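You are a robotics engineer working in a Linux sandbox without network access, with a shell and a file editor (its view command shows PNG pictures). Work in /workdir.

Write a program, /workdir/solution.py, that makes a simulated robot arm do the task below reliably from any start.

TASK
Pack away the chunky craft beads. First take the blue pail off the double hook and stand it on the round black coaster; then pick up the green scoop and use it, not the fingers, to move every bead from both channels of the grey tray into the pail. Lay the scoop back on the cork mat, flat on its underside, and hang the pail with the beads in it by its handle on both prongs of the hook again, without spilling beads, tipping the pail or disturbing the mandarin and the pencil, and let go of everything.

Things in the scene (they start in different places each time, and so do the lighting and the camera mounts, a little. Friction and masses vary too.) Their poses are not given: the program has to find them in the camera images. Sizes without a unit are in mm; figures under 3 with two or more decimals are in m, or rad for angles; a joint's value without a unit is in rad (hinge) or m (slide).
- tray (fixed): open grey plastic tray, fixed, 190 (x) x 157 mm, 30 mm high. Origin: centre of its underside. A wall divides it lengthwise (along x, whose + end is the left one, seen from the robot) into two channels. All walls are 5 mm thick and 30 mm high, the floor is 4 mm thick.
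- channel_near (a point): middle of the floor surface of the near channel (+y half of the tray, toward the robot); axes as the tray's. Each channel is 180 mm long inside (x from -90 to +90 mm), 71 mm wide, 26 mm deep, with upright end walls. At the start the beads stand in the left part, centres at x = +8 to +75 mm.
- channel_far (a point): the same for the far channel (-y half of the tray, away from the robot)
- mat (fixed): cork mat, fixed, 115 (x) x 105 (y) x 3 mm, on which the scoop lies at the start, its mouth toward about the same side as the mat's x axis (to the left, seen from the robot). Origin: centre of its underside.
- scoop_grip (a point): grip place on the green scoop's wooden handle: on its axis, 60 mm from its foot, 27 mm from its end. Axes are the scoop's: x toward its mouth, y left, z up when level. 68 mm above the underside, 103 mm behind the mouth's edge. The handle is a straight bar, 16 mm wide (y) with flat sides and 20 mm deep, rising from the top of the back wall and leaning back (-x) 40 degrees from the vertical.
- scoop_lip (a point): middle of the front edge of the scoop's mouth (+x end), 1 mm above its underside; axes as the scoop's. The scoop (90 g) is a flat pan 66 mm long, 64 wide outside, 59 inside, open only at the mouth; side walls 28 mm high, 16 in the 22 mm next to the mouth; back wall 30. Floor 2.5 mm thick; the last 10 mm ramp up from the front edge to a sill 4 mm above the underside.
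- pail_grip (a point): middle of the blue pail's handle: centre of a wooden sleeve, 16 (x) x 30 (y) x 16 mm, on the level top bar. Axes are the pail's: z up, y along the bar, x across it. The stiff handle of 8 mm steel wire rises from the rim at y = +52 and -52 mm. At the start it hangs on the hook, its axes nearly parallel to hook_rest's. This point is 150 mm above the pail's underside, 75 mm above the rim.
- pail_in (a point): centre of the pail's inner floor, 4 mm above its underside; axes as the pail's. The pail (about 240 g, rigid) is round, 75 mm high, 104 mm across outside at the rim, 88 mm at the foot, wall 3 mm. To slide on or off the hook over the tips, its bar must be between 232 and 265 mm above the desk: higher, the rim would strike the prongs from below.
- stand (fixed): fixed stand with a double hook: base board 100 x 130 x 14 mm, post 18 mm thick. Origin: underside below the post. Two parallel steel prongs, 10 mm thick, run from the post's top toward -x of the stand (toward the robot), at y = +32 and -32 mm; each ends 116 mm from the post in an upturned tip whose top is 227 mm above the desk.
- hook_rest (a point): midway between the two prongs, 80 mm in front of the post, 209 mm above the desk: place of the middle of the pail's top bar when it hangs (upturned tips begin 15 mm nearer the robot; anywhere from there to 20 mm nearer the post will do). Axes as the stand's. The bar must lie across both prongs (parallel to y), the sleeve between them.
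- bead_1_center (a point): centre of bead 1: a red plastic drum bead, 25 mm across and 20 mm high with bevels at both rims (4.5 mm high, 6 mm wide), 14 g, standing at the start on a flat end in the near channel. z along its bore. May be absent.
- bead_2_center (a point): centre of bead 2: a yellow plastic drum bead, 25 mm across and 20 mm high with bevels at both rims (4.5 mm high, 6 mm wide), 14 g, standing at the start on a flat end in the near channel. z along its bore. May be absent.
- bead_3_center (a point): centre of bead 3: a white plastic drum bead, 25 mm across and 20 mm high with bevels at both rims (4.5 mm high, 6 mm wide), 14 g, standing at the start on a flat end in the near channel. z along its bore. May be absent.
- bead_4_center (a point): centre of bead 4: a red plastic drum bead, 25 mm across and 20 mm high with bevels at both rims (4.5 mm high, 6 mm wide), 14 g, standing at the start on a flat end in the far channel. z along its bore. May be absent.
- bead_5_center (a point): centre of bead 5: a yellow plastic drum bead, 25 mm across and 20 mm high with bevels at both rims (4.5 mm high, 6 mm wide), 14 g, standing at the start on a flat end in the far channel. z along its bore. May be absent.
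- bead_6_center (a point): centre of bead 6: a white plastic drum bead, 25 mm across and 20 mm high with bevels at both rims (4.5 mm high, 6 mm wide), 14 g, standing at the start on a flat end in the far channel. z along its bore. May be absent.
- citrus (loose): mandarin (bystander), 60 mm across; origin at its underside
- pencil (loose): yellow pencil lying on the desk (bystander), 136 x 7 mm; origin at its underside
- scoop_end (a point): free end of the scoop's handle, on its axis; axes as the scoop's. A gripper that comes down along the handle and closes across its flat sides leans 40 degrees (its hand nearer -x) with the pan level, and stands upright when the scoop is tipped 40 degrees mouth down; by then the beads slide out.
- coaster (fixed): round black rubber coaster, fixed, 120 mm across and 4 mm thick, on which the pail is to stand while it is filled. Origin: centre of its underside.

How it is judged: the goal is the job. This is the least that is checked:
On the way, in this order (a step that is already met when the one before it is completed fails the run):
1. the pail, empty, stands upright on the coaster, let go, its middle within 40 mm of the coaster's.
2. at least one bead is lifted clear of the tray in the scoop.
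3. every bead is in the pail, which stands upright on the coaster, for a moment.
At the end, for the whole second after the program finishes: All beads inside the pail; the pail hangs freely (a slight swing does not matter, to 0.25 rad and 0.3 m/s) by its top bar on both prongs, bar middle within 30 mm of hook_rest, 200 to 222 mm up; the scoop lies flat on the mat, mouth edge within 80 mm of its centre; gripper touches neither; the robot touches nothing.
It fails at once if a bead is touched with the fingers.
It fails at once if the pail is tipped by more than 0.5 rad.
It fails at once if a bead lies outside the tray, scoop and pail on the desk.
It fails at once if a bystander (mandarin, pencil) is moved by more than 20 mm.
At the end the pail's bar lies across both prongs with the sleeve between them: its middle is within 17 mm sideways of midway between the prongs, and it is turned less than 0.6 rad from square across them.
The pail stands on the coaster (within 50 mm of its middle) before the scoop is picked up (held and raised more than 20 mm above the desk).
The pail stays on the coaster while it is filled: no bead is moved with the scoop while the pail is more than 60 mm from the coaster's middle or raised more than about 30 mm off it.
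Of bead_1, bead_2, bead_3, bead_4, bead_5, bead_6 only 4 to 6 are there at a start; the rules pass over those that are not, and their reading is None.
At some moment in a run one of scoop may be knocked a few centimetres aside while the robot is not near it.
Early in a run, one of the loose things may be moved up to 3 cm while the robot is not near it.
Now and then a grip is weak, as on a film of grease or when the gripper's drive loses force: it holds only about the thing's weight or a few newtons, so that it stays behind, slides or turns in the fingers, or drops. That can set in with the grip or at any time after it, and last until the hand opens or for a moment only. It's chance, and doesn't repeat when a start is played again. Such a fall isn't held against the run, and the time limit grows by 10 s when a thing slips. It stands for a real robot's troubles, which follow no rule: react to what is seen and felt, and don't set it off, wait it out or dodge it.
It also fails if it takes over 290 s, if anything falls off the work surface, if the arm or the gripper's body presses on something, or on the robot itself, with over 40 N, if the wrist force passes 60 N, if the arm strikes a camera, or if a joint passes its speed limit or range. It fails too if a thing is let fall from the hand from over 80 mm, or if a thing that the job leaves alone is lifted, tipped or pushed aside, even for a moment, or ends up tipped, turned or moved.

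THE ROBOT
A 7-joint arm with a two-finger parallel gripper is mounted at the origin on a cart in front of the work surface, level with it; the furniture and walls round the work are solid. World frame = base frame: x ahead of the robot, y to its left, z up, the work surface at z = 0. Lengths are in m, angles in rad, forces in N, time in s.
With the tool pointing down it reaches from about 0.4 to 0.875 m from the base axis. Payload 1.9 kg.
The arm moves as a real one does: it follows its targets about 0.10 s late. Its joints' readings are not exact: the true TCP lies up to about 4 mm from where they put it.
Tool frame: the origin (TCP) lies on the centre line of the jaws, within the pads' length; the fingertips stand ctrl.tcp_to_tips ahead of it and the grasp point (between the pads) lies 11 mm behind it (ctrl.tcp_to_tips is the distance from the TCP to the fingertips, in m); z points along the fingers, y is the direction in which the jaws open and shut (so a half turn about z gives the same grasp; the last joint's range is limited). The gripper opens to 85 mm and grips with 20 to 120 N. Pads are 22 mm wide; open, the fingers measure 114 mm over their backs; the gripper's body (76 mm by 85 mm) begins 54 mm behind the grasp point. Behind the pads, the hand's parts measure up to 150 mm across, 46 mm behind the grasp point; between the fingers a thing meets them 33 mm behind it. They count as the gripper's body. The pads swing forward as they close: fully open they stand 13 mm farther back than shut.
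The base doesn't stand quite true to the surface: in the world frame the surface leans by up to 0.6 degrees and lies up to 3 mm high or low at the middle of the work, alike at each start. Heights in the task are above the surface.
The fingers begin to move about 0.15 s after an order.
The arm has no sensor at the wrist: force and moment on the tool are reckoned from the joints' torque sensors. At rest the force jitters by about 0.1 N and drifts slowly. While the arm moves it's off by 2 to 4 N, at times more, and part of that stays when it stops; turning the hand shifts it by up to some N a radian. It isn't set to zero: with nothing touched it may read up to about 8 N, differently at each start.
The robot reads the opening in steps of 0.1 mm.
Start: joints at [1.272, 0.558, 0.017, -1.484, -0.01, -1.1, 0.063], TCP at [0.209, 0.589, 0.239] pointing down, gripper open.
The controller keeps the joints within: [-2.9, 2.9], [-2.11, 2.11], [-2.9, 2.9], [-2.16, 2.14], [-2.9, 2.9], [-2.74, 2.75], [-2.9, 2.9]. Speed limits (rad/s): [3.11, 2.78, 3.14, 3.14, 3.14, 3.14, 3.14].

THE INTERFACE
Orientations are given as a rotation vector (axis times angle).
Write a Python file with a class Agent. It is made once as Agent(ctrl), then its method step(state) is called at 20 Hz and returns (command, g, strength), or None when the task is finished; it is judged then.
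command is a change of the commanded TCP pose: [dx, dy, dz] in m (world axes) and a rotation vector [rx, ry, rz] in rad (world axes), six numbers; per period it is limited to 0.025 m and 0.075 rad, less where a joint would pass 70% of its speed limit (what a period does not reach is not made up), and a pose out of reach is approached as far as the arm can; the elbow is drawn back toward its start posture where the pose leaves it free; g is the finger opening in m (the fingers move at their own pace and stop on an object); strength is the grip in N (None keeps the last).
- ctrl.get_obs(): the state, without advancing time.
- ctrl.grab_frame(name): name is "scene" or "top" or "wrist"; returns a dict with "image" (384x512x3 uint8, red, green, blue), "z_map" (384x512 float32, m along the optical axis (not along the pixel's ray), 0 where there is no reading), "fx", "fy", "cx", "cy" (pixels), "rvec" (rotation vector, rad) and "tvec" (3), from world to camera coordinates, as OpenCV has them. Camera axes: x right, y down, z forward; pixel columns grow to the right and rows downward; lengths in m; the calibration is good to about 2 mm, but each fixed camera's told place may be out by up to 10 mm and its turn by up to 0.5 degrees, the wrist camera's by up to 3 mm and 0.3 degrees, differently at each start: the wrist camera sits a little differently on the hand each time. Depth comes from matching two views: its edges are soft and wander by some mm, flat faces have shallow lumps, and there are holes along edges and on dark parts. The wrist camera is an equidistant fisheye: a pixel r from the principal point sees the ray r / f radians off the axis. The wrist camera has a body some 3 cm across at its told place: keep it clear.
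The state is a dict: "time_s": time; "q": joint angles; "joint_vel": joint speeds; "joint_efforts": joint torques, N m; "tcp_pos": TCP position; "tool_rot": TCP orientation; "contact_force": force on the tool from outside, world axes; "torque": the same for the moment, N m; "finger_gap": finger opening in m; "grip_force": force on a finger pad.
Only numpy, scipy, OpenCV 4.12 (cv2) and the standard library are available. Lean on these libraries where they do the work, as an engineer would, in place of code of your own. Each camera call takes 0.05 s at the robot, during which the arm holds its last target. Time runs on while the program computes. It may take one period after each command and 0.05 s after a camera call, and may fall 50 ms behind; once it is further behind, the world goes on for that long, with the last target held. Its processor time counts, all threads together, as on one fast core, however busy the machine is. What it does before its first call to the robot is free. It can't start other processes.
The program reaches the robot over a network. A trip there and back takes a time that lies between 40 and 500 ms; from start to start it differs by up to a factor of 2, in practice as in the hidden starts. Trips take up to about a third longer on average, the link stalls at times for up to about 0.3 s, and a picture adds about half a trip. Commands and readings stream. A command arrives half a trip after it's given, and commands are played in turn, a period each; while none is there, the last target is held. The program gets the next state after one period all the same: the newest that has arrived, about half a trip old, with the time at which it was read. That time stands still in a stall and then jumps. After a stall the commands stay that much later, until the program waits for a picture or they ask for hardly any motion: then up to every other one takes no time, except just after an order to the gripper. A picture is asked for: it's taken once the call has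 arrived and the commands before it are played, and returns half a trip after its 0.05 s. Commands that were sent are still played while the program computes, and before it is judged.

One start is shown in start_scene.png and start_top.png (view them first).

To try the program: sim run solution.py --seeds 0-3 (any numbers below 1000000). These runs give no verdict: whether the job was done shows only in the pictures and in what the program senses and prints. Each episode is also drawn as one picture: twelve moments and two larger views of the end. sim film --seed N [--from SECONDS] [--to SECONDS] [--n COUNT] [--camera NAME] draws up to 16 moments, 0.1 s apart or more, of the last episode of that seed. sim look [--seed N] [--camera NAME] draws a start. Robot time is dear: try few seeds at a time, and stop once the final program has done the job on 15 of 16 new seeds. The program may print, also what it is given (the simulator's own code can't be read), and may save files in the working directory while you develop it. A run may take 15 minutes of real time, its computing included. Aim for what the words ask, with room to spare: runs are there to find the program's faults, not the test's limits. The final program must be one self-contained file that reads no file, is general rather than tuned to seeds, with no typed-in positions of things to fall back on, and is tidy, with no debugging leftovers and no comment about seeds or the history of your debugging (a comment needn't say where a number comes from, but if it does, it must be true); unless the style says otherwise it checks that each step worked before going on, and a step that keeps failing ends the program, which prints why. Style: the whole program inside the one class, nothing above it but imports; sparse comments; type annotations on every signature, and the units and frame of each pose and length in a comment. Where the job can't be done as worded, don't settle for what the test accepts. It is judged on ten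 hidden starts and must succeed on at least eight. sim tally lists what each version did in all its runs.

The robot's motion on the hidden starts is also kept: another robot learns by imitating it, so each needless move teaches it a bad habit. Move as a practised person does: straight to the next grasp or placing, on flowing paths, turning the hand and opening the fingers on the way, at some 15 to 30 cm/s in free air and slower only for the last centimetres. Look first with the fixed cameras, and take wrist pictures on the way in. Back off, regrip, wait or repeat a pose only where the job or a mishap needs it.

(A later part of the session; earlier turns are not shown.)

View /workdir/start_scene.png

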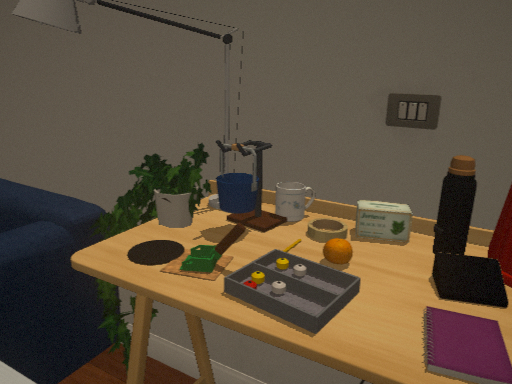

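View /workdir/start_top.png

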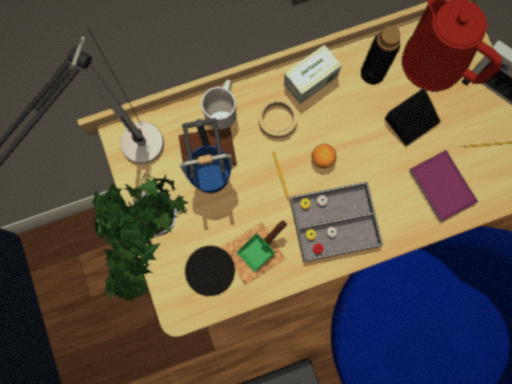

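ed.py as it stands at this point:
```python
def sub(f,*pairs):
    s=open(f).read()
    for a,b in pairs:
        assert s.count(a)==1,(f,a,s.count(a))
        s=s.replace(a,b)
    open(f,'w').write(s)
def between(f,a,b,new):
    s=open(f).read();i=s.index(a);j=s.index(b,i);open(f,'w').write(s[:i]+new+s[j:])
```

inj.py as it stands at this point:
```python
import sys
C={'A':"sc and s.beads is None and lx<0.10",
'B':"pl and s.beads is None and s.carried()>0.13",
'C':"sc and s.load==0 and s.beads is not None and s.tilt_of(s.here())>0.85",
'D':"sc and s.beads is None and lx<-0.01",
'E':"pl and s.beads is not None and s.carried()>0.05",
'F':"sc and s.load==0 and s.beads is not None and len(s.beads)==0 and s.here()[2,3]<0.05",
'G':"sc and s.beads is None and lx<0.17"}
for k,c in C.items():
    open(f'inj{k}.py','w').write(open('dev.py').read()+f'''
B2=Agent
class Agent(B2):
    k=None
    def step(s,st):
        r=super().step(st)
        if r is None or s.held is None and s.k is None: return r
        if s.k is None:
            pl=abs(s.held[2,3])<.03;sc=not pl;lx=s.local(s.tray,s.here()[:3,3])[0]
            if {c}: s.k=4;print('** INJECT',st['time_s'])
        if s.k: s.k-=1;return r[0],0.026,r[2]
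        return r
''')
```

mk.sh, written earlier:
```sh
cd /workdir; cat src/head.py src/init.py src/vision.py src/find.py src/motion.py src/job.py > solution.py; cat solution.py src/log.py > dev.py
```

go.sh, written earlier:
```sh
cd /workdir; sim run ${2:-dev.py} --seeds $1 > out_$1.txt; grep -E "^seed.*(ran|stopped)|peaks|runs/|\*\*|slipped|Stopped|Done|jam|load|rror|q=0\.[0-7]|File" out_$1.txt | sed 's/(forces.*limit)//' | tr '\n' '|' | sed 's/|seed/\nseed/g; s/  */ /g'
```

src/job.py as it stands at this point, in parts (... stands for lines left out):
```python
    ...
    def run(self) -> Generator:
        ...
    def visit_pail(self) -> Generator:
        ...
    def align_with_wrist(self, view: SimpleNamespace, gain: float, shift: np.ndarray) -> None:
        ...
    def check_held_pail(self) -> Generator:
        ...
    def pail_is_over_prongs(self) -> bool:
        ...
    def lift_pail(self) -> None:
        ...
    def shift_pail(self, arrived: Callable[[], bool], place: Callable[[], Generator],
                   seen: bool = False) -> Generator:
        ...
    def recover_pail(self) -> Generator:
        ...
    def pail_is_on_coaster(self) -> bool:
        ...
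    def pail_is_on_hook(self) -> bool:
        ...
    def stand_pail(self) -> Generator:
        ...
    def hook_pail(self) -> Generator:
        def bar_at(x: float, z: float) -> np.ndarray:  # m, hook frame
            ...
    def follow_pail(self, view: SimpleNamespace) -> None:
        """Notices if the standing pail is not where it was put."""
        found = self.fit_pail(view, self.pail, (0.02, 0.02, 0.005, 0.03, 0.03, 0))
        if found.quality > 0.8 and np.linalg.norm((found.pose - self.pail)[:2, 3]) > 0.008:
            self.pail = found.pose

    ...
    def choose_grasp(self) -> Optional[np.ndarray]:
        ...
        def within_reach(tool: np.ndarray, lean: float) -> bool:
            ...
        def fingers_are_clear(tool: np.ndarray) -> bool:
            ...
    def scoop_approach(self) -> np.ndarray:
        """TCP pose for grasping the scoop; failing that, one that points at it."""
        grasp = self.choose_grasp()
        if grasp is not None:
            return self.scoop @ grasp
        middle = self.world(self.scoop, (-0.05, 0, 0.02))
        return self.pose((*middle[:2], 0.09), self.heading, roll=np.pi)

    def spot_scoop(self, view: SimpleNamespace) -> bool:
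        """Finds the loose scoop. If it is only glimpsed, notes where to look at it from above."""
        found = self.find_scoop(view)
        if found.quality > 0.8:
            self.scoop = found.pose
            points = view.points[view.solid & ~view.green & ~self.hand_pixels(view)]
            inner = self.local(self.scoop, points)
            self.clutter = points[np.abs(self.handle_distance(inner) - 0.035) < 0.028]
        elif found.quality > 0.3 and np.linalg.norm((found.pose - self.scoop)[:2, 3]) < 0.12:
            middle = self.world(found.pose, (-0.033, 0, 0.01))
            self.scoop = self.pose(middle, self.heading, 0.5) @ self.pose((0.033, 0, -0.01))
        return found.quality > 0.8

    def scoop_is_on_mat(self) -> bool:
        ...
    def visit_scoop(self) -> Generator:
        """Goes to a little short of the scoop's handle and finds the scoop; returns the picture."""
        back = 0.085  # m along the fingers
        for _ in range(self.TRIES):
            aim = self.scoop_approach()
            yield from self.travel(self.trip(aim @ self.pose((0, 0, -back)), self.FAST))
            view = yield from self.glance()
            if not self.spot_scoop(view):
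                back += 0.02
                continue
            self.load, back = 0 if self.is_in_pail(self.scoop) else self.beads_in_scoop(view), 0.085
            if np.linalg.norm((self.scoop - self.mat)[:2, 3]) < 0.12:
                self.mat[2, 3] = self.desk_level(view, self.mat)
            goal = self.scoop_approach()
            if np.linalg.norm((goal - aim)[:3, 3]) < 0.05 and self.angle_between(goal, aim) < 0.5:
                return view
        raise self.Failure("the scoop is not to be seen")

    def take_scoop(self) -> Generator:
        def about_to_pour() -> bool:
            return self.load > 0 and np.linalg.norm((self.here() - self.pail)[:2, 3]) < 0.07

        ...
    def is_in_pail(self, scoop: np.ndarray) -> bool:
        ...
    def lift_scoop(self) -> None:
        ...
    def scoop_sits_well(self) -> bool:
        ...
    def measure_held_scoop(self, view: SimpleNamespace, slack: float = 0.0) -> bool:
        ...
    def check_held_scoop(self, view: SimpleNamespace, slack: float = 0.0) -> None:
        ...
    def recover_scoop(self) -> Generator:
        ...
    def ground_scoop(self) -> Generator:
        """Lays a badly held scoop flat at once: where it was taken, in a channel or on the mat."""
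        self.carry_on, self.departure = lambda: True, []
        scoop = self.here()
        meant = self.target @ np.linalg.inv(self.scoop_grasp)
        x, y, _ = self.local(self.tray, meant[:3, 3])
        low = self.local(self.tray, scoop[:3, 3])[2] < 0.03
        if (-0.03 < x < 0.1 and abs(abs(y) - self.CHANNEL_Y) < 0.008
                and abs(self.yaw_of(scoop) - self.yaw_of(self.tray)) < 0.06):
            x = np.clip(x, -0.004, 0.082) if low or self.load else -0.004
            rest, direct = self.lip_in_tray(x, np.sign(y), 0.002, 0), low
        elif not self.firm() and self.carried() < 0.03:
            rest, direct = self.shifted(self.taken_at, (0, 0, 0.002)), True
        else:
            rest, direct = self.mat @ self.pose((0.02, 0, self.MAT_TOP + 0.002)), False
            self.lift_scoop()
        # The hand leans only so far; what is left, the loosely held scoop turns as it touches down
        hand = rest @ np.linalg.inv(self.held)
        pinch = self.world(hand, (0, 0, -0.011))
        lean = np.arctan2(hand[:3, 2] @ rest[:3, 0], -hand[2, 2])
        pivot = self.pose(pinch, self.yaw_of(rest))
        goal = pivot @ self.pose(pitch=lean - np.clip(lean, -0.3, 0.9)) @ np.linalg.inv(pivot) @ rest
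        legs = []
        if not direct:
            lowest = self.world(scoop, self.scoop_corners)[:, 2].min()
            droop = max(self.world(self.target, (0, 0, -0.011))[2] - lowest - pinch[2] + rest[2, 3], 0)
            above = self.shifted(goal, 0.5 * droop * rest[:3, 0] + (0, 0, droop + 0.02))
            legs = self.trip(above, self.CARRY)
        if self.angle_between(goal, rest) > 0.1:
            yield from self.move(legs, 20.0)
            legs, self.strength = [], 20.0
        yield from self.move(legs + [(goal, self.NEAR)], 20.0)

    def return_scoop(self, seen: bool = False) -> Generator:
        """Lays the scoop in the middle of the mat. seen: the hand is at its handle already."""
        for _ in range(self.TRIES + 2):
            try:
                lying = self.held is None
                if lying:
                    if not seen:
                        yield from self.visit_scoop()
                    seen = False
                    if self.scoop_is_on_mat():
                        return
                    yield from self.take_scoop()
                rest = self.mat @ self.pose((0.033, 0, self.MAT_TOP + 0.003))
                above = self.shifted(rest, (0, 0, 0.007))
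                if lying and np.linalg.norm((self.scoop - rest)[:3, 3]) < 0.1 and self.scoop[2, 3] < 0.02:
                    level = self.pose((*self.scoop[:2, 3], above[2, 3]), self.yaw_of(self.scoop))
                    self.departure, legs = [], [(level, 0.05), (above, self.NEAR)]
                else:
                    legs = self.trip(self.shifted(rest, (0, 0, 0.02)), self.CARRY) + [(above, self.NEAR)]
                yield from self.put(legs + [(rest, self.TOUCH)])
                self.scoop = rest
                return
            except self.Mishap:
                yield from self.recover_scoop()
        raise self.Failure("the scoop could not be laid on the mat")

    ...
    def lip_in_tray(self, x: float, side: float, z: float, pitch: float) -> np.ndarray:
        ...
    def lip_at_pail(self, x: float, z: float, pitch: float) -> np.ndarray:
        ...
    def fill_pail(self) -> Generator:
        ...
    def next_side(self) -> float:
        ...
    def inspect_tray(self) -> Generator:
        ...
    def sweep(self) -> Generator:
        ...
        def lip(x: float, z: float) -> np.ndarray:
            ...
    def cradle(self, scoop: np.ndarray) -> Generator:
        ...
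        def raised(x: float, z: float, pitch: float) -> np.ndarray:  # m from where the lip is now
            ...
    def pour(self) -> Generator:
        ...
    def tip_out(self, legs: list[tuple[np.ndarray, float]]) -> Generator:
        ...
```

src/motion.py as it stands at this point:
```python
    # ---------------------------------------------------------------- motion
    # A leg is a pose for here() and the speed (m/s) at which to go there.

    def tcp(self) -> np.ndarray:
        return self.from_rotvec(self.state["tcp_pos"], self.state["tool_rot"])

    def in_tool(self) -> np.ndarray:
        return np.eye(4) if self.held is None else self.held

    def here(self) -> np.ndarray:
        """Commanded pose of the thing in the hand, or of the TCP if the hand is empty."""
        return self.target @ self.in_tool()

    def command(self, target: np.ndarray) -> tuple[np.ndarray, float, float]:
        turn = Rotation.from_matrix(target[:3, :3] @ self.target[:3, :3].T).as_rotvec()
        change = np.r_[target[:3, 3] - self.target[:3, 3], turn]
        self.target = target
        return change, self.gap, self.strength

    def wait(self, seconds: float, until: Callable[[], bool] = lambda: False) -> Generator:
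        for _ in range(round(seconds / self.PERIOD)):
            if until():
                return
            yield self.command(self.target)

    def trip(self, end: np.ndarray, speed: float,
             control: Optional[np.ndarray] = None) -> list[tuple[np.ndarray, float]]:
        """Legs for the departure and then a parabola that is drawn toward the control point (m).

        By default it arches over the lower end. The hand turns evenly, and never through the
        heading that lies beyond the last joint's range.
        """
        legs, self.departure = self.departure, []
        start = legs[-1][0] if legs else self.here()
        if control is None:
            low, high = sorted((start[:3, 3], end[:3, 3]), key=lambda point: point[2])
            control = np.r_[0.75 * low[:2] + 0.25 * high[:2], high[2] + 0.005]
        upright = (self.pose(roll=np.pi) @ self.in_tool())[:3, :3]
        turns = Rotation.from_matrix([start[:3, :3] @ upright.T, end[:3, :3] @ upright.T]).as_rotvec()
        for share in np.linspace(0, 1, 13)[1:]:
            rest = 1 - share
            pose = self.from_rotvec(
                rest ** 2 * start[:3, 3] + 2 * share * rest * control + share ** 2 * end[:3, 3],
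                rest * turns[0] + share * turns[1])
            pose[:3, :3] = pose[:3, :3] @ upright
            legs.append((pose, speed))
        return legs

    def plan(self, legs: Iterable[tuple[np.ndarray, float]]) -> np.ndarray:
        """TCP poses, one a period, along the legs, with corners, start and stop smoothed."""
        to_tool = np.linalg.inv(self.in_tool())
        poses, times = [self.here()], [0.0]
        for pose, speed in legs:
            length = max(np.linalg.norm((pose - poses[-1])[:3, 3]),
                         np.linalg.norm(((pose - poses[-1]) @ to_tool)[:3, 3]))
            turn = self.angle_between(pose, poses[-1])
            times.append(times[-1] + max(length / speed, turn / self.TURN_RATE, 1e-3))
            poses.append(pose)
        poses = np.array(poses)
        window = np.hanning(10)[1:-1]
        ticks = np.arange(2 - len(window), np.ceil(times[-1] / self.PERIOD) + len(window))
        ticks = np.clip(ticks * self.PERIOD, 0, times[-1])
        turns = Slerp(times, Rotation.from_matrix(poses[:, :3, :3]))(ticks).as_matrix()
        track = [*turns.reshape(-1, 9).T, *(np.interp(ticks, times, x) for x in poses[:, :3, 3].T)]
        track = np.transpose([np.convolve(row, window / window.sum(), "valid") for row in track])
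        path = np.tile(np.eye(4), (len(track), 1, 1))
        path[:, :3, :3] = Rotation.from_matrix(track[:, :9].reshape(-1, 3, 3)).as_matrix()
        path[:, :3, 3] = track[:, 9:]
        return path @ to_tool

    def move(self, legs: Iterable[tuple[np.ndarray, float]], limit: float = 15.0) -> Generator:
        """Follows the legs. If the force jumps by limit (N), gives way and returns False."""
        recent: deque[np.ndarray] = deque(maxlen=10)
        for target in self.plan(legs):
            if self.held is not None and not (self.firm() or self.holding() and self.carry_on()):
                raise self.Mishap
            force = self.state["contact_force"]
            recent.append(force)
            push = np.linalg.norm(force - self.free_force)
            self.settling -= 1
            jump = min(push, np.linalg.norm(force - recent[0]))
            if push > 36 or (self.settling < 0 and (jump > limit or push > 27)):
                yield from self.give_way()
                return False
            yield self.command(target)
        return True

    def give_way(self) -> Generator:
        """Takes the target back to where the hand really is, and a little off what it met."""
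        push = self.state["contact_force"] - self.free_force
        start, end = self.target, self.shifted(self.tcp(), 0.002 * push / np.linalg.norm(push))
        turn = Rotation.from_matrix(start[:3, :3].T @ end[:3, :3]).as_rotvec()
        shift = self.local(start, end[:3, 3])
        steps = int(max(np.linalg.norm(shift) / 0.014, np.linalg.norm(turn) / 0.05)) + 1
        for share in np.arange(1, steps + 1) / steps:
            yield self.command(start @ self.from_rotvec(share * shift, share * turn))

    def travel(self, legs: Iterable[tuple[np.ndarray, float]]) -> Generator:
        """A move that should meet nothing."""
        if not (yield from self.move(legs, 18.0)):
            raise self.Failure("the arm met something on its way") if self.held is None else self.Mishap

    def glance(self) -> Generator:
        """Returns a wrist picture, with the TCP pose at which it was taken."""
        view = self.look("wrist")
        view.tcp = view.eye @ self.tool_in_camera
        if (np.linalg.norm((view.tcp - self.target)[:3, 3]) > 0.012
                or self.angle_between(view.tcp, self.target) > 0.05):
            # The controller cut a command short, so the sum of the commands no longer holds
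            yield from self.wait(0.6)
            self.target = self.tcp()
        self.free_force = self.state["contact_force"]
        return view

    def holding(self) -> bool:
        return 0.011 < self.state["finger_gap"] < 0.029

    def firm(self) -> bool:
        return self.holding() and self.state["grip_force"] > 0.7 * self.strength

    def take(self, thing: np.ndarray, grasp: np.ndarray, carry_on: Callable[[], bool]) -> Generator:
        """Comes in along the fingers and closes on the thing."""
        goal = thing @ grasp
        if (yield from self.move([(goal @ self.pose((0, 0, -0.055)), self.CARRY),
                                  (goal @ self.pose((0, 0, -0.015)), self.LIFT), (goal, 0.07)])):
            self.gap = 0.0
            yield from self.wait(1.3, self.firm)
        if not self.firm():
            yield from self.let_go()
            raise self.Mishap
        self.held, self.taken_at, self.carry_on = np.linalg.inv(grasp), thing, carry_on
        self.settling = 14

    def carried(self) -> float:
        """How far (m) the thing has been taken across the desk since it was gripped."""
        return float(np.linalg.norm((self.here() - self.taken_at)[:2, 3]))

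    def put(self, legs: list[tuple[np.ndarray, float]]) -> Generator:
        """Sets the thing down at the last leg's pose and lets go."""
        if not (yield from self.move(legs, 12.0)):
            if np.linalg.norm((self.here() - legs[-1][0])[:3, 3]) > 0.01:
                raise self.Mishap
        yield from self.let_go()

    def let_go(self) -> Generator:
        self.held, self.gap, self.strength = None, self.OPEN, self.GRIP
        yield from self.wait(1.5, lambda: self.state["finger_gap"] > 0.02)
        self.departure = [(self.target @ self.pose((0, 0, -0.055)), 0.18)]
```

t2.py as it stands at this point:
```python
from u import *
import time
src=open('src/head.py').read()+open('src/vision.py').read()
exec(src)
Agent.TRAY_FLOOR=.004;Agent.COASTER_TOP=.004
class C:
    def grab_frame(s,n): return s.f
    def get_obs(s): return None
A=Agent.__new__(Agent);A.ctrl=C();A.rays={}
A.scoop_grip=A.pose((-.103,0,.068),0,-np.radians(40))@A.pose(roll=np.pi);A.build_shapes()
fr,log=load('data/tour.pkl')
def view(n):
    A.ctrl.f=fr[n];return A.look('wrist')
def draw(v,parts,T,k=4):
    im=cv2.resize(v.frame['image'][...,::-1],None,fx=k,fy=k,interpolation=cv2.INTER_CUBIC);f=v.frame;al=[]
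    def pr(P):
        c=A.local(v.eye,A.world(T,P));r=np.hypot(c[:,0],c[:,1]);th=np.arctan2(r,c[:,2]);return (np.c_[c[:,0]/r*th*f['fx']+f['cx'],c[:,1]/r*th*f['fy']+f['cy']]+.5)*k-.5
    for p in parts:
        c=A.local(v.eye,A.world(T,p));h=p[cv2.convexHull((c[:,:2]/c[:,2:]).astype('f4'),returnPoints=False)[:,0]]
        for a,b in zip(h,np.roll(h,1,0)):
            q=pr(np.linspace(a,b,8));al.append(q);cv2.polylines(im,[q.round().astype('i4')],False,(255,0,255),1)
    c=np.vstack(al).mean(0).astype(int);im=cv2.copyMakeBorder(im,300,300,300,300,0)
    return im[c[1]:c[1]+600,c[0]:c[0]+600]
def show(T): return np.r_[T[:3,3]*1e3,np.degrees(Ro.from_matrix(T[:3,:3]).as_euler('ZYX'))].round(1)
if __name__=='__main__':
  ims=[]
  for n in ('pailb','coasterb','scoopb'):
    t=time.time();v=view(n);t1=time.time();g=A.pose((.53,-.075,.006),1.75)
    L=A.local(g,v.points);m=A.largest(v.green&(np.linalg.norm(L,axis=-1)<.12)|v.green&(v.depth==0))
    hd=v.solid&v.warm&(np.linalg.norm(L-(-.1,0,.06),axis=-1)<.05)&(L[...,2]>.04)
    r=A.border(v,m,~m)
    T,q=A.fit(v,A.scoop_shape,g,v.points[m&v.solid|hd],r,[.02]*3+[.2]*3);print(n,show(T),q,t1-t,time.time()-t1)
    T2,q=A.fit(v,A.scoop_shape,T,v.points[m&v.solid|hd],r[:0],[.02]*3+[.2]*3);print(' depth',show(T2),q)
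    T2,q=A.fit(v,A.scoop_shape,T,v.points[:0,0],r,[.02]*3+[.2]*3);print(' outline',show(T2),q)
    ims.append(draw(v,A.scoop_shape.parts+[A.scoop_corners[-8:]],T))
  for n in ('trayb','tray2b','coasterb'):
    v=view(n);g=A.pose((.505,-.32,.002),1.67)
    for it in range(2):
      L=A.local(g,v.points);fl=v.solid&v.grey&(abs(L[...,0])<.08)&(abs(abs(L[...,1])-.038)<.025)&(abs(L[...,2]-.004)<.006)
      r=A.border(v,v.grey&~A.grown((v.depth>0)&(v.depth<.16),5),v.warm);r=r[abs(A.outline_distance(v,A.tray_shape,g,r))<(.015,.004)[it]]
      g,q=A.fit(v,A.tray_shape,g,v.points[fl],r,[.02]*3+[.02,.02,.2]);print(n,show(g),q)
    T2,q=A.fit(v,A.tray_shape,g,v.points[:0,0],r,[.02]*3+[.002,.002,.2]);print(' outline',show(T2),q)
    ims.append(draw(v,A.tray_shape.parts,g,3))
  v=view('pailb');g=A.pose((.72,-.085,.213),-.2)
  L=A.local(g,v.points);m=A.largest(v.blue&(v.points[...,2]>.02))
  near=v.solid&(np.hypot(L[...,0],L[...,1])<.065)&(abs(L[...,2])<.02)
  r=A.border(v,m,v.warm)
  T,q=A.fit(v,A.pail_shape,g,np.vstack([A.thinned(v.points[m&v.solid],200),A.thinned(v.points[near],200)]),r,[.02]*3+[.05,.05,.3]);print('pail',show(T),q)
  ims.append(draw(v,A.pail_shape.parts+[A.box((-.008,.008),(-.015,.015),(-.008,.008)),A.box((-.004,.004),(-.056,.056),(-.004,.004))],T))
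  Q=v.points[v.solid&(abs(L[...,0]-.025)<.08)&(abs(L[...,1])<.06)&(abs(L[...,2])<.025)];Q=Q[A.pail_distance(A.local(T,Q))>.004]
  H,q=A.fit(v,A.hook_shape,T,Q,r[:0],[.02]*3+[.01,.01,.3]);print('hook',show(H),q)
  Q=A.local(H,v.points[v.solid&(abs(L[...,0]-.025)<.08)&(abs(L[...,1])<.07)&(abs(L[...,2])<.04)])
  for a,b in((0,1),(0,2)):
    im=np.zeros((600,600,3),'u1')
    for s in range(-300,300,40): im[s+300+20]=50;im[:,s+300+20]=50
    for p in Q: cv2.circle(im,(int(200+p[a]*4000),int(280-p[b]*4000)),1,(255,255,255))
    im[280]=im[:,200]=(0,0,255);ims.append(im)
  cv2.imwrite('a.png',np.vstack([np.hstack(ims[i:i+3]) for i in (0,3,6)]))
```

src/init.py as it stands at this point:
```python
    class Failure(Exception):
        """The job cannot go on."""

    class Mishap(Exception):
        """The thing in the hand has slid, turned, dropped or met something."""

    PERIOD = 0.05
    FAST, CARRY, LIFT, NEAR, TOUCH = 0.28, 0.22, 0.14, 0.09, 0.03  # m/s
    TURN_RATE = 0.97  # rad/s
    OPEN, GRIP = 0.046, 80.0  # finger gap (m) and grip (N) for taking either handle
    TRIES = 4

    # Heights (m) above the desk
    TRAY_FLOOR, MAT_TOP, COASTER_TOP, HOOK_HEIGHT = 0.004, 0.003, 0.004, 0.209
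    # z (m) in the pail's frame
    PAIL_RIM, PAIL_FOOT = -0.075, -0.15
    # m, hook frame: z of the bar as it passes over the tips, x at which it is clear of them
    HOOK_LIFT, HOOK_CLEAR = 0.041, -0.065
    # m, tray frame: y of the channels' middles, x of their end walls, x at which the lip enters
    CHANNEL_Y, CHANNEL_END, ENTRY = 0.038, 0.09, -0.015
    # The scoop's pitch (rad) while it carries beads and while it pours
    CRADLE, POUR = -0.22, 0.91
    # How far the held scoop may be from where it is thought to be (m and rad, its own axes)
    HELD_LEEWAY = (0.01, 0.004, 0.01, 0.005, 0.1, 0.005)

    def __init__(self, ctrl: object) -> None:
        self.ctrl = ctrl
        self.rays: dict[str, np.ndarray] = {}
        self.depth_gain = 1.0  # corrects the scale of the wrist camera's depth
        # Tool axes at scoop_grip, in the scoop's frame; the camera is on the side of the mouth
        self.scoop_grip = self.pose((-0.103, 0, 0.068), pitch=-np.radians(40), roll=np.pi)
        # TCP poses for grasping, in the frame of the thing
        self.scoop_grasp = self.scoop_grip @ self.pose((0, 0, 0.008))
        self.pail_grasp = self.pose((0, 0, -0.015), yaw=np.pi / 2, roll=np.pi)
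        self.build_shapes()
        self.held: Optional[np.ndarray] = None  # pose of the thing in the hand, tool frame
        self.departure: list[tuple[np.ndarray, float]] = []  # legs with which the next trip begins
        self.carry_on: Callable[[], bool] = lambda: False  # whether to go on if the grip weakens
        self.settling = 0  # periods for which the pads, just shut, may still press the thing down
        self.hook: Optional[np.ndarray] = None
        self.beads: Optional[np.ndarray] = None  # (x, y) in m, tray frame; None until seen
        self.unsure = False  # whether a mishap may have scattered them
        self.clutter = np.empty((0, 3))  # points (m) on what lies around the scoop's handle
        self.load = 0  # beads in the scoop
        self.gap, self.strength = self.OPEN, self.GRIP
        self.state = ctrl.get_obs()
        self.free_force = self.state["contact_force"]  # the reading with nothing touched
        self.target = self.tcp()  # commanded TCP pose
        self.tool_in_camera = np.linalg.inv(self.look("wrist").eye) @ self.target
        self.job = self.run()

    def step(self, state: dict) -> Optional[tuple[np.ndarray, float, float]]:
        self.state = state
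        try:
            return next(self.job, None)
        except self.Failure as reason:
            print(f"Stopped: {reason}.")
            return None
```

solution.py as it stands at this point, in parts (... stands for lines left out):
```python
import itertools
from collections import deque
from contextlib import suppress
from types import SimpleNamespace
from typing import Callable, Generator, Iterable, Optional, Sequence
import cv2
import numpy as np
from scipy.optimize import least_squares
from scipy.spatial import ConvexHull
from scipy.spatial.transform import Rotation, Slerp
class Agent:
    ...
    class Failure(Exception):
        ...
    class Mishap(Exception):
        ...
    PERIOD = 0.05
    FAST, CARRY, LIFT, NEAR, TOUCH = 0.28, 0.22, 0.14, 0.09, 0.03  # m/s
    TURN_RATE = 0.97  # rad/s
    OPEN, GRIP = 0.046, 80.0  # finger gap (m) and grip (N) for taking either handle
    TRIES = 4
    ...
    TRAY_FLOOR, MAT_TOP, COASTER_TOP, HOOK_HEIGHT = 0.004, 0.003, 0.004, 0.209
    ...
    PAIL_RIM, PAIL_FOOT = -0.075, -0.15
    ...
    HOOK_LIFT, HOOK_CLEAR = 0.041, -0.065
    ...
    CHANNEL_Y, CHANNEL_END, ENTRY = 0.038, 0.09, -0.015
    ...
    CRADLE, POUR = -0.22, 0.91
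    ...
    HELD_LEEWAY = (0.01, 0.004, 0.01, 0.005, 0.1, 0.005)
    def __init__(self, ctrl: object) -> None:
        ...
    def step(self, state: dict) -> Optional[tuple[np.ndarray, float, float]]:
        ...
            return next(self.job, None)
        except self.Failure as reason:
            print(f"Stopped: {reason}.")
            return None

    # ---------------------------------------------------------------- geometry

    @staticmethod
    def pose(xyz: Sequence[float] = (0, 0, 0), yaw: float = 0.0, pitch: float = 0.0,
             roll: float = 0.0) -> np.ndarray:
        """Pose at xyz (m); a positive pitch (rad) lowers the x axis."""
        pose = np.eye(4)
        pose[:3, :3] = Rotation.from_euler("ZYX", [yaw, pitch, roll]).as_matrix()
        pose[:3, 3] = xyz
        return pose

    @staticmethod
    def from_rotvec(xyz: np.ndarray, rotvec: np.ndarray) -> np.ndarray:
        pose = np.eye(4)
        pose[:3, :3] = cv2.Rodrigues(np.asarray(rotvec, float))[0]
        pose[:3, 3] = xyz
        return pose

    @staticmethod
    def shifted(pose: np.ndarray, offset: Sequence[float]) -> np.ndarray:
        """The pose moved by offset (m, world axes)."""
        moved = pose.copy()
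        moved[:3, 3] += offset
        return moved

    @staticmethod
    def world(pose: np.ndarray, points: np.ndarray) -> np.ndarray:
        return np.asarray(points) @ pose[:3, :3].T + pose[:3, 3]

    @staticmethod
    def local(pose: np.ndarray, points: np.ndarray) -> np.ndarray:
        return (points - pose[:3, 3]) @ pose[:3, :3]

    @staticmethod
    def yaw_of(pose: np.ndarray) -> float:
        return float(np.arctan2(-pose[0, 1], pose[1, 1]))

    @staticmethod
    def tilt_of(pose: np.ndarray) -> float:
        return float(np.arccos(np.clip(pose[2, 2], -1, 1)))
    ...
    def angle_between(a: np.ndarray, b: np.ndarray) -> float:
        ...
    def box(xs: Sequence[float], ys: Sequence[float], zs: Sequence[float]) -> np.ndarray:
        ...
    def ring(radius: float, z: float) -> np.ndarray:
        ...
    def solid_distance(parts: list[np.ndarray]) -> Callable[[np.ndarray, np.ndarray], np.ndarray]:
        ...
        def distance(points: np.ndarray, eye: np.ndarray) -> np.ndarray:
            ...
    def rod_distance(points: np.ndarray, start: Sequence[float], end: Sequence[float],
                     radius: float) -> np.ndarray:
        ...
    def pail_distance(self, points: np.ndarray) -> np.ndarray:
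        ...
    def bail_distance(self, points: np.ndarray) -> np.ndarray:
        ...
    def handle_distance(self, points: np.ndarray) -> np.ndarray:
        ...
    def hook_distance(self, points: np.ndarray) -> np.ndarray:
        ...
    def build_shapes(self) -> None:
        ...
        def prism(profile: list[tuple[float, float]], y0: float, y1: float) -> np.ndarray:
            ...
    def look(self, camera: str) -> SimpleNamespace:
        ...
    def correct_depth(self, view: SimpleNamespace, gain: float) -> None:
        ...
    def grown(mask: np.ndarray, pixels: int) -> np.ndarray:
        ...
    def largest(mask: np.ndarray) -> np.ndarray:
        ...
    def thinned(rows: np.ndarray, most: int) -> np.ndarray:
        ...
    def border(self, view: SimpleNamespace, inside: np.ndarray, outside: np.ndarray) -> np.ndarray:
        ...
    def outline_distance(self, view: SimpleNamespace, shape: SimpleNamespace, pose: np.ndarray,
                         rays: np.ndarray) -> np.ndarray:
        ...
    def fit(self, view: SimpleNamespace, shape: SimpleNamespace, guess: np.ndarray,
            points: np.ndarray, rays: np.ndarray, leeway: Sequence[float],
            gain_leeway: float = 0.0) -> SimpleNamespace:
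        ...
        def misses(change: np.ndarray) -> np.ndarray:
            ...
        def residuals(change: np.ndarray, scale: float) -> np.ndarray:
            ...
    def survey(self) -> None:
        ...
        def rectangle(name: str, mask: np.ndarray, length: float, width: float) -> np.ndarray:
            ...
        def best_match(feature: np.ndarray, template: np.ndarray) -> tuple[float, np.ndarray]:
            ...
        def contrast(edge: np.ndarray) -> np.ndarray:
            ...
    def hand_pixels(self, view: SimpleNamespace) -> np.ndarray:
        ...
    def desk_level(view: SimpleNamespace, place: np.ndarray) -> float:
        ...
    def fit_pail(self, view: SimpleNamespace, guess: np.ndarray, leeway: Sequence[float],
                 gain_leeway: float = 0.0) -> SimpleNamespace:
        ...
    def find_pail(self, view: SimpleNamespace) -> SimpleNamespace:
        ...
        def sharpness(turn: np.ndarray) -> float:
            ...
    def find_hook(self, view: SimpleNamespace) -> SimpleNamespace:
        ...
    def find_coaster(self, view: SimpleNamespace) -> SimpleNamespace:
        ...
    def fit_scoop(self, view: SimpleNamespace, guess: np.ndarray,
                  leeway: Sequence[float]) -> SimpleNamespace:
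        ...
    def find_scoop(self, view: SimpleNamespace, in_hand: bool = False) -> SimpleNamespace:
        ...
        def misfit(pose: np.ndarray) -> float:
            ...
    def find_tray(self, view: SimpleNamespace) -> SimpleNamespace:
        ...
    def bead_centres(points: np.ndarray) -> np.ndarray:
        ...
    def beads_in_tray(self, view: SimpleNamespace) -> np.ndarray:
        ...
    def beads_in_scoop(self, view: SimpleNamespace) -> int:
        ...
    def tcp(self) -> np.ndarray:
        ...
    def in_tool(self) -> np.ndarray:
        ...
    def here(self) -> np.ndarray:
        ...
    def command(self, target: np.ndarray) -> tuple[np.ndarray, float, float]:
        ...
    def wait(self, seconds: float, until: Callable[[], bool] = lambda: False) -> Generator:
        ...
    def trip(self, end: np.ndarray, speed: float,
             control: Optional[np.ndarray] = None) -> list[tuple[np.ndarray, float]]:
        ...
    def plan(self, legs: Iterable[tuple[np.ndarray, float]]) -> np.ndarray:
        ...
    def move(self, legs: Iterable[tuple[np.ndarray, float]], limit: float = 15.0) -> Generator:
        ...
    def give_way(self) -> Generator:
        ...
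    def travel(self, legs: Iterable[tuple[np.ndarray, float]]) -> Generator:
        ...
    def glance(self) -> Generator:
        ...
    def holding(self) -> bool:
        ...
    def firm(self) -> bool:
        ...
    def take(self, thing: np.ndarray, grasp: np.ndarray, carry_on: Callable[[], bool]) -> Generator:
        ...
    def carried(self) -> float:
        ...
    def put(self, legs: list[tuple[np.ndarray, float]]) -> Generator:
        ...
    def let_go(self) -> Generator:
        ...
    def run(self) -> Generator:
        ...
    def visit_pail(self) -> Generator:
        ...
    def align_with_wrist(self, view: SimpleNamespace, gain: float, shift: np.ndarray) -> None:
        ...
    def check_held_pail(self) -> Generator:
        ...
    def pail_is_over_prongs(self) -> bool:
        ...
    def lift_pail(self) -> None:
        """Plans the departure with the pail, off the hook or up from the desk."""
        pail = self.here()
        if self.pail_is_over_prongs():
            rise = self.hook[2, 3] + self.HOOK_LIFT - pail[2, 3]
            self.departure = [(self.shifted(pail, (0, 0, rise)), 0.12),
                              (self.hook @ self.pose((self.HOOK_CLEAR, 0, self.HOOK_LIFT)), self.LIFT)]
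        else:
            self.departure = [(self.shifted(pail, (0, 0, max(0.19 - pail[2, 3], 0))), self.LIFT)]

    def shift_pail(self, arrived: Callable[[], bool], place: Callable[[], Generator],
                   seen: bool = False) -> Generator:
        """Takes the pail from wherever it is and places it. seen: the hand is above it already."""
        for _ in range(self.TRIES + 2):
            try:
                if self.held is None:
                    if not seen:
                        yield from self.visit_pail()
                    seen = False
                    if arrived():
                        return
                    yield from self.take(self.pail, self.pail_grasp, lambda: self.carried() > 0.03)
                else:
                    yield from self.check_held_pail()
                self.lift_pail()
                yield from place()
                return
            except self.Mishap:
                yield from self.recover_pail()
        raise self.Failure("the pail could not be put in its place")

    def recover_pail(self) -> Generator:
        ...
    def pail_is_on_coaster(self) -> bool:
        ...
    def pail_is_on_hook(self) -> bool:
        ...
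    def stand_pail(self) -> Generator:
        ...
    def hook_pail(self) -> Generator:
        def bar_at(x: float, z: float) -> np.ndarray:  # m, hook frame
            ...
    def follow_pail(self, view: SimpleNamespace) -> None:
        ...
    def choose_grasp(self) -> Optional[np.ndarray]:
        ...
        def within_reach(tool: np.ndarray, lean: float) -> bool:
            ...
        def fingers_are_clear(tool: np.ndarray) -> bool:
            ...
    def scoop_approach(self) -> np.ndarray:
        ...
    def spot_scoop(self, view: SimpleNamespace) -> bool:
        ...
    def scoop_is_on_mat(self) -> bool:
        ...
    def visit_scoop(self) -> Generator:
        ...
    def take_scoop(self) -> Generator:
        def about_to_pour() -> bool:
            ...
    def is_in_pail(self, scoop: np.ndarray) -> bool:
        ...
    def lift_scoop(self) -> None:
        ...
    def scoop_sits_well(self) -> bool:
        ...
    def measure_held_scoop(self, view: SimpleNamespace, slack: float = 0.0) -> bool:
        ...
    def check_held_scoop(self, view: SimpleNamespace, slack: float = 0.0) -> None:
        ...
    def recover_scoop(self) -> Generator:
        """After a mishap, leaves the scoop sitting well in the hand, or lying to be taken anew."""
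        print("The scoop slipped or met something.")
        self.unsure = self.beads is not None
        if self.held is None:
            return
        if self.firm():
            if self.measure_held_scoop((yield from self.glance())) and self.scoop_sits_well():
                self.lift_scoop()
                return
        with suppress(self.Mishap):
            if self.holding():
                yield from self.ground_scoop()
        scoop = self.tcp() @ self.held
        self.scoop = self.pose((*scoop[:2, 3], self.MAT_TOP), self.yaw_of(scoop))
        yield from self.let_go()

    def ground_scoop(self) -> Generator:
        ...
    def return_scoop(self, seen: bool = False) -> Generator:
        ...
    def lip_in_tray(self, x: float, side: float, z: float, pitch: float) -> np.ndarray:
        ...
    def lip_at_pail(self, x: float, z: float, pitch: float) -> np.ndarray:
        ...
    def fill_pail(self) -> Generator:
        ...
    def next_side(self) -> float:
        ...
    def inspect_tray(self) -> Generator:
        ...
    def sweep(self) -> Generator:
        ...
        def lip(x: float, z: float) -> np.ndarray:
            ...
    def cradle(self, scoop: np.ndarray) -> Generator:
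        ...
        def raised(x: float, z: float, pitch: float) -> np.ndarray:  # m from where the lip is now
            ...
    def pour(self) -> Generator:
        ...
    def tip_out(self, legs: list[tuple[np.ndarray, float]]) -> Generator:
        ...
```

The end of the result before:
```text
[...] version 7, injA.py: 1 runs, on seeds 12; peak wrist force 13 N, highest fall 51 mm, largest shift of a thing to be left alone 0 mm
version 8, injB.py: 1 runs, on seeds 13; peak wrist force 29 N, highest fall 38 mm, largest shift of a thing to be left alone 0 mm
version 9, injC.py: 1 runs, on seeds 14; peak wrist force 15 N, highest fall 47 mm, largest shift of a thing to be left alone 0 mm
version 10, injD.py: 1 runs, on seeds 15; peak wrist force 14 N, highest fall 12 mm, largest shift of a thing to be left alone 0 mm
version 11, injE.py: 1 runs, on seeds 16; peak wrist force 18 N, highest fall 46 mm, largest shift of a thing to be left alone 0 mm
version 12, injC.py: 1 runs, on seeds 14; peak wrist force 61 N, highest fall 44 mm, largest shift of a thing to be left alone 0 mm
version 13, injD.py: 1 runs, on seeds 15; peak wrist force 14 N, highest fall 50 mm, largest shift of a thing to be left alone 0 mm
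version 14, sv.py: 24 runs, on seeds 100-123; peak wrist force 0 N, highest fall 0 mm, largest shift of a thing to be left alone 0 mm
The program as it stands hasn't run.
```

```bash
cd /workdir && cat > e.py <<'EOF'
from ed import *
sub('src/job.py',
('''        if self.angle_between(goal, rest) > 0.1:
            yield from self.move(legs, 20.0)
            legs, self.strength = [], 20.0
''','''        if self.angle_between(goal, rest) > 0.1:
            if legs:
                yield from self.move(legs, 20.0)
            legs, self.strength = [], 20.0
'''),
('''    def spot_scoop(self, view: SimpleNamespace) -> bool:
        """Finds the loose scoop. If it is only glimpsed, notes where to look at it from above."""
''','''    def spot_scoop(self, view: SimpleNamespace, seek: bool = False) -> bool:
        """Finds the loose scoop. seek: if it is only glimpsed, look there next, from above."""
'''),
('elif found.quality > 0.3 and np.linalg.norm((found.pose - self.scoop)[:2, 3]) < 0.12:',
 'elif seek and found.quality > 0.3 and self.apart(found.pose, self.scoop) < 0.12:'),
('if not self.spot_scoop(view):','if not self.spot_scoop(view, seek=True):'),
('np.linalg.norm((found.pose - self.pail)[:2, 3]) > 0.008','self.apart(found.pose, self.pail) > 0.008'),
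('np.linalg.norm((self.scoop - self.mat)[:2, 3]) < 0.12','self.apart(self.scoop, self.mat) < 0.12'),
('np.linalg.norm((self.here() - self.pail)[:2, 3]) < 0.07','self.apart(self.here(), self.pail) < 0.07'),
('if lying and np.linalg.norm((self.scoop - rest)[:3, 3]) < 0.1 and self.scoop[2, 3] < 0.02:','if lying and self.apart(self.scoop, rest) < 0.1 and self.scoop[2, 3] < 0.02:'),
)
sub('src/motion.py',('float(np.linalg.norm((self.here() - self.taken_at)[:2, 3]))','self.apart(self.here(), self.taken_at)'))
sub('src/init.py' if 'def yaw_of' in open('src/init.py').read() else 'src/head.py',
('''    @staticmethod
    def yaw_of''','''    @staticmethod
    def apart(a: np.ndarray, b: np.ndarray) -> float:
        """Distance (m) between two poses, seen from above."""
        return float(np.linalg.norm((a - b)[:2, 3]))

    @staticmethod
    def yaw_of'''))
EOF
python3 e.py; sh mk.sh; grep -n "self.hook: Opt" src/*; awk 'length>100{print FILENAME":"FNR": "length": "$0}' src/{head,init,vision,find,motion,job}.py
```

```text
src/init.py:40:        self.hook: Optional[np.ndarray] = None
src/vision.py:224: 102:             miss = shape.distance(self.local(pose, points + step[6] * offsets), self.local(pose, eye))
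src/find.py:17: 102:         low = np.abs(cv2.remap(height, pixels, None, cv2.INTER_NEAREST, borderValue=1) - 0.01) < 0.035
src/find.py:20: 101:             mask = cv2.morphologyEx(mask.astype(np.uint8), cv2.MORPH_OPEN, np.ones((5, 5), np.uint8))
src/find.py:43: 103:         self.tray = rectangle("tray", low & (blue - red > 0.22) & (blue - red < 1) & ~pan, 0.19, 0.157)
src/find.py:90: 101:         about = (np.hypot(inner[..., 0], inner[..., 1]) < 0.11) & (np.abs(inner[..., 2] + 0.1) < 0.1)
src/find.py:108: 101:         guess = self.pose((*centre, np.percentile(points[:, 2], 99) + 0.075), self.yaw_of(self.pail))
src/find.py:132: 104:         points = view.points[view.solid & (np.abs(inner - (0.025, 0, 0)) < (0.08, 0.06, 0.025)).all(-1)]
src/find.py:152: 102:             rays = rays[np.abs(self.outline_distance(view, self.coaster_shape, guess, rays)) < margin]
src/find.py:177: 102:         """The scoop near where it was last: loose in any attitude, or slid and turned in the hand."""
src/find.py:180: 101:         _, labels, stats, _ = cv2.connectedComponentsWithStats(self.grown(green, 1).astype(np.uint8))
src/find.py:181: 104:         patches = [green & (labels == i) for i in np.flatnonzero(stats[:, cv2.CC_STAT_AREA] > 300) if i]
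src/find.py:190: 107:         brown = view.solid & view.warm & (redness > 1.25) & (redness < 2.3) & (view.points[..., 2] > 0.012)
src/find.py:220: 102:             along = self.from_rotvec(grip, Rotation.align_vectors([axis], [(0, 0, 1)])[0].as_rotvec())
src/find.py:261: 102:             _, cover, _, (col, row) = cv2.minMaxLoc(cv2.filter2D(plan, cv2.CV_32F, disc / disc.sum()))
src/motion.py:39: 102:         turns = Rotation.from_matrix([start[:3, :3] @ upright.T, end[:3, :3] @ upright.T]).as_rotvec()
src/motion.py:101: 104:             raise self.Failure("the arm met something on its way") if self.held is None else self.Mishap
src/job.py:42: 103:             hover = self.shifted(self.pose(self.pail[:3, 3], self.yaw_of(self.pail)) @ self.pail_grasp,
src/job.py:97: 103:                               (self.hook @ self.pose((self.HOOK_CLEAR, 0, self.HOOK_LIFT)), self.LIFT)]
src/job.py:146: 106:         return (np.abs(relative[:3, 3]) < (0.02, 0.013, 0.012)).all() and abs(self.yaw_of(relative)) < 0.3
src/job.py:198: 103:             grasp = self.scoop_grip @ self.pose(yaw=faces, pitch=turn) @ self.pose((0, 0, 0.008 - shy))
src/job.py:338: 101:         goal = pivot @ self.pose(pitch=lean - np.clip(lean, -0.3, 0.9)) @ np.linalg.inv(pivot) @ rest
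src/job.py:342: 103:             droop = max(self.world(self.target, (0, 0, -0.011))[2] - lowest - pinch[2] + rest[2, 3], 0)
src/job.py:369: 105:                     legs = self.trip(self.shifted(rest, (0, 0, 0.02)), self.CARRY) + [(above, self.NEAR)]
src/job.py:423: 105:         yield from self.travel(self.trip(self.lip_in_tray(x, self.next_side(), 0.045, pitch), self.FAST))
Traceback (most recent call last):
  File "/workdir/e.py", line 25, in <module>
    sub('src/init.py' if 'def yaw_of' in open('src/init.py').read() else 'src/head.py',
    ~~~^^^^^^^^^^^^^^^^^^^^^^^^^^^^^^^^^^^^^^^^^^^^^^^^^^^^^^^^^^^^^^^^^^^^^^^^^^^^^^^^
  File "/workdir/ed.py", line 4, in sub
    assert s.count(a)==1,(f,a,s.count(a))
           ^^^^^^^^^^^^^
AssertionError: ('src/head.py', '    @staticmethod\n    def yaw_of', 0)
```

```bash
cd /workdir && cat > e.py <<'EOF'
from ed import *
sub('src/vision.py',
('''    @staticmethod
    def yaw_of''','''    @staticmethod
    def apart(a: np.ndarray, b: np.ndarray) -> float:
        """Distance (m) between two poses, seen from above."""
        return float(np.linalg.norm((a - b)[:2, 3]))

    @staticmethod
    def yaw_of'''),
('''            miss = shape.distance(self.local(pose, points + step[6] * offsets), self.local(pose, eye))
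''','''            scaled = points + step[6] * offsets
            miss = shape.distance(self.local(pose, scaled), self.local(pose, eye))
'''),
('''    @staticmethod
    def world(pose: np.ndarray, points: np.ndarray) -> np.ndarray:
''','''    @staticmethod
    def world(pose: np.ndarray, points: np.ndarray) -> np.ndarray:
        """Points (m) from the pose's frame into the frame that the pose is given in."""
'''),
('''    def local(pose: np.ndarray, points: np.ndarray) -> np.ndarray:
''','''    def local(pose: np.ndarray, points: np.ndarray) -> np.ndarray:
        """The inverse of world()."""
'''))
sub('src/init.py',
('''        self.hook: Optional[np.ndarray] = None
''','''        # World poses of the things, as last seen or left; taken_at: the held one's when gripped
        self.pail: np.ndarray
        self.scoop: np.ndarray
        self.tray: np.ndarray
        self.mat: np.ndarray
        self.coaster: np.ndarray
        self.taken_at: np.ndarray
        self.hook: Optional[np.ndarray] = None
        self.heading: float  # world yaw (rad) from the tray to the coaster
'''))
sub('src/find.py',
('''        low = np.abs(cv2.remap(height, pixels, None, cv2.INTER_NEAREST, borderValue=1) - 0.01) < 0.035
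''','''        plan_height = cv2.remap(height, pixels, None, cv2.INTER_NEAREST, borderValue=1)
        low = np.abs(plan_height - 0.01) < 0.035
'''),
('''            mask = cv2.morphologyEx(mask.astype(np.uint8), cv2.MORPH_OPEN, np.ones((5, 5), np.uint8))
''','''            kernel = np.ones((5, 5), np.uint8)
            mask = cv2.morphologyEx(mask.astype(np.uint8), cv2.MORPH_OPEN, kernel)
'''),
('''        self.tray = rectangle("tray", low & (blue - red > 0.22) & (blue - red < 1) & ~pan, 0.19, 0.157)
''','''        grey = low & (blue - red > 0.22) & (blue - red < 1) & ~pan
        self.tray = rectangle("tray", grey, 0.19, 0.157)
'''),
('''        about = (np.hypot(inner[..., 0], inner[..., 1]) < 0.11) & (np.abs(inner[..., 2] + 0.1) < 0.1)
''','''        about = np.hypot(inner[..., 0], inner[..., 1]) < 0.11
        about &= np.abs(inner[..., 2] + 0.1) < 0.1
'''),
('''        guess = self.pose((*centre, np.percentile(points[:, 2], 99) + 0.075), self.yaw_of(self.pail))
''','''        rim = np.percentile(points[:, 2], 99)
        guess = self.pose((*centre, rim - self.PAIL_RIM), self.yaw_of(self.pail))
'''),
('''        points = view.points[view.solid & (np.abs(inner - (0.025, 0, 0)) < (0.08, 0.06, 0.025)).all(-1)]
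''','''        about = (np.abs(inner - (0.025, 0, 0)) < (0.08, 0.06, 0.025)).all(-1)
        points = view.points[view.solid & about]
'''),
('''            rays = rays[np.abs(self.outline_distance(view, self.coaster_shape, guess, rays)) < margin]
''','''            off_outline = self.outline_distance(view, self.coaster_shape, guess, rays)
            rays = rays[np.abs(off_outline) < margin]
'''),
('"""The scoop near where it was last: loose in any attitude, or slid and turned in the hand."""','"""The scoop near where it was last: loose in any attitude, or shifted in the hand."""'),
('''        _, labels, stats, _ = cv2.connectedComponentsWithStats(self.grown(green, 1).astype(np.uint8))
        patches = [green & (labels == i) for i in np.flatnonzero(stats[:, cv2.CC_STAT_AREA] > 300) if i]
''','''        joined = self.grown(green, 1).astype(np.uint8)
        _, labels, stats, _ = cv2.connectedComponentsWithStats(joined)
        patches = [green & (labels == i)
                   for i in np.flatnonzero(stats[:, cv2.CC_STAT_AREA] > 300) if i]
'''),
('''        brown = view.solid & view.warm & (redness > 1.25) & (redness < 2.3) & (view.points[..., 2] > 0.012)
        brown &= np.linalg.norm(view.points - middle, axis=-1) < 0.12
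''','''        brown = view.solid & view.warm & (redness > 1.25) & (redness < 2.3)
        brown &= np.linalg.norm(view.points - middle, axis=-1) < 0.12
        brown &= view.points[..., 2] > 0.012
'''),
('''            along = self.from_rotvec(grip, Rotation.align_vectors([axis], [(0, 0, 1)])[0].as_rotvec())
''','''            lean = Rotation.align_vectors([axis], [(0, 0, 1)])[0]
            along = self.from_rotvec(grip, lean.as_rotvec())
'''),
('''            _, cover, _, (col, row) = cv2.minMaxLoc(cv2.filter2D(plan, cv2.CV_32F, disc / disc.sum()))
''','''            covers = cv2.filter2D(plan, cv2.CV_32F, disc / disc.sum())
            _, cover, _, (col, row) = cv2.minMaxLoc(covers)
'''))
sub('src/motion.py',
('''        turns = Rotation.from_matrix([start[:3, :3] @ upright.T, end[:3, :3] @ upright.T]).as_rotvec()
''','''        turns = Rotation.from_matrix(np.array([start, end])[:, :3, :3] @ upright.T).as_rotvec()
'''),
('''            raise self.Failure("the arm met something on its way") if self.held is None else self.Mishap
''','''            if self.held is None:
                raise self.Failure("the arm met something on its way")
            raise self.Mishap
'''))
sub('src/job.py',
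('''            hover = self.shifted(self.pose(self.pail[:3, 3], self.yaw_of(self.pail)) @ self.pail_grasp,
                                 (0, 0, 0.092))
''','''            upright = self.pose(self.pail[:3, 3], self.yaw_of(self.pail))
            hover = self.shifted(upright @ self.pail_grasp, (0, 0, 0.092))
'''),
('''            self.departure = [(self.shifted(pail, (0, 0, rise)), 0.12),
                              (self.hook @ self.pose((self.HOOK_CLEAR, 0, self.HOOK_LIFT)), self.LIFT)]
''','''            clear = self.hook @ self.pose((self.HOOK_CLEAR, 0, self.HOOK_LIFT))
            self.departure = [(self.shifted(pail, (0, 0, rise)), 0.12), (clear, self.LIFT)]
'''),
('''        return (np.abs(relative[:3, 3]) < (0.02, 0.013, 0.012)).all() and abs(self.yaw_of(relative)) < 0.3
''','''        centred = (np.abs(relative[:3, 3]) < (0.02, 0.013, 0.012)).all()
        return centred and abs(self.yaw_of(relative)) < 0.3
'''),
('''            grasp = self.scoop_grip @ self.pose(yaw=faces, pitch=turn) @ self.pose((0, 0, 0.008 - shy))
''','''            grasp = self.scoop_grip @ self.pose(yaw=faces, pitch=turn)
            grasp = grasp @ self.pose((0, 0, 0.008 - shy))
'''),
('''        goal = pivot @ self.pose(pitch=lean - np.clip(lean, -0.3, 0.9)) @ np.linalg.inv(pivot) @ rest
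''','''        excess = lean - np.clip(lean, -0.3, 0.9)
        goal = pivot @ self.pose(pitch=excess) @ np.linalg.inv(pivot) @ rest
'''),
('''            droop = max(self.world(self.target, (0, 0, -0.011))[2] - lowest - pinch[2] + rest[2, 3], 0)
''','''            hang = self.world(self.target, (0, 0, -0.011))[2] - lowest
            droop = max(hang - (pinch[2] - rest[2, 3]), 0)
'''),
('''                    legs = self.trip(self.shifted(rest, (0, 0, 0.02)), self.CARRY) + [(above, self.NEAR)]
''','''                    legs = self.trip(self.shifted(rest, (0, 0, 0.02)), self.CARRY)
                    legs.append((above, self.NEAR))
'''),
('''        yield from self.travel(self.trip(self.lip_in_tray(x, self.next_side(), 0.045, pitch), self.FAST))
''','''        hover = self.lip_in_tray(x, self.next_side(), 0.045, pitch)
        yield from self.travel(self.trip(hover, self.FAST))
'''))
EOF
python3 e.py; sh mk.sh; awk 'length>100' solution.py; python3 inj.py; sh go.sh 14 injC.py; echo; sh go.sh 106
```

```text
seed 14: ran (54.5 s, 1.17 s of it while the program computed)| peaks : {'wrist_N': 15.05, 'joint_speed': 0.55}| /workdir/runs/021| 16.5 held True load 0 [468.9 -328.2 50.7 93.6 12.6 -0.1] d=[0.1 -0.4 -0.9 -0.0 0.0 -0.0] q=1.00| 20.7 held True load 2 [459.8 -227.9 54.4 93.4 -11.4 -0.0] d=[-1.6 -0.1 -0.7 0.1 1.2 0.0] q=1.00| 23.6 held True load 0 [524.3 23.2 72.9 86.2 50.7 -0.2] d=[0.0 -0.0 0.0 -0.0 0.0 0.0] q=1.00| ** INJECT 23.4| The scoop slipped or met something.| ** 23.98 weak: gap 0.0186 force 0, 9.62 s after grip| 26.4 find_scoop [551.5 29.3 24.2 -2.7 41.0 1.5] d=[31.3 -26.2 21.2 -88.9 41.0 1.5] q=0.57| 33.7 held True load 0 [546.5 -396.4 45.1 93.2 22.5 0.4] d=[1.0 -0.7 0.4 -0.1 0.1 0.0] q=1.00| 38.1 held True load 3 [534.6 -221.7 52.7 93.6 -11.8 0.2] d=[-1.2 0.2 -0.4 0.0 0.8 0.0] q=1.00| 41.1 held True load 0 [526.1 20.3 73.3 85.9 50.9 -0.3] d=[0.0 -0.0 0.0 0.0 0.0 0.0] q=1.00| Done.|
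seed 106: ran (58.48 s, 1.61 s of it while the program computed)| peaks : {'wrist_N': 36.74, 'joint_speed': 0.57}| /workdir/runs/022| 16.9 held True load 0 [460.5 -342.0 54.5 98.7 12.2 -0.2] d=[-1.2 -0.9 2.1 -0.0 -0.4 -0.1] q=1.00| 21.1 held True load 3 [443.3 -242.2 52.7 99.7 -12.0 0.2] d=[-1.1 0.5 -0.3 0.1 0.6 0.0] q=1.00| 24.1 held True load 0 [501.0 20.7 71.7 88.5 50.8 -0.8] d=[0.0 0.0 0.0 -0.0 0.0 0.0] q=1.00| 26.4 held True load 0 [530.0 -321.9 42.6 99.5 10.9 1.2] d=[0.6 0.2 0.9 -0.0 -0.7 0.1] q=1.00| 30.5 held True load 3 [519.1 -230.1 52.4 99.6 -11.7 0.2] d=[-1.2 -0.1 -0.5 0.0 0.9 -0.0] q=1.00| 33.5 held True load 0 [501.5 19.8 71.6 88.5 50.6 -0.9] d=[0.0 0.0 0.0 0.0 0.0 0.0] q=1.00| 45.6 find_pail [712.5 -78.3 206.1 -13.6 0.2 0.1] d=[0.7 -0.4 1.0 -1.5 0.2 0.1] q=0.77| The scoop slipped or met something.| ** 50.24 weak: gap 0.0156 force 33, 0.76 s after grip| ** bump 50.85 [ 1.6 -8.9 26.3]| Done.|
```

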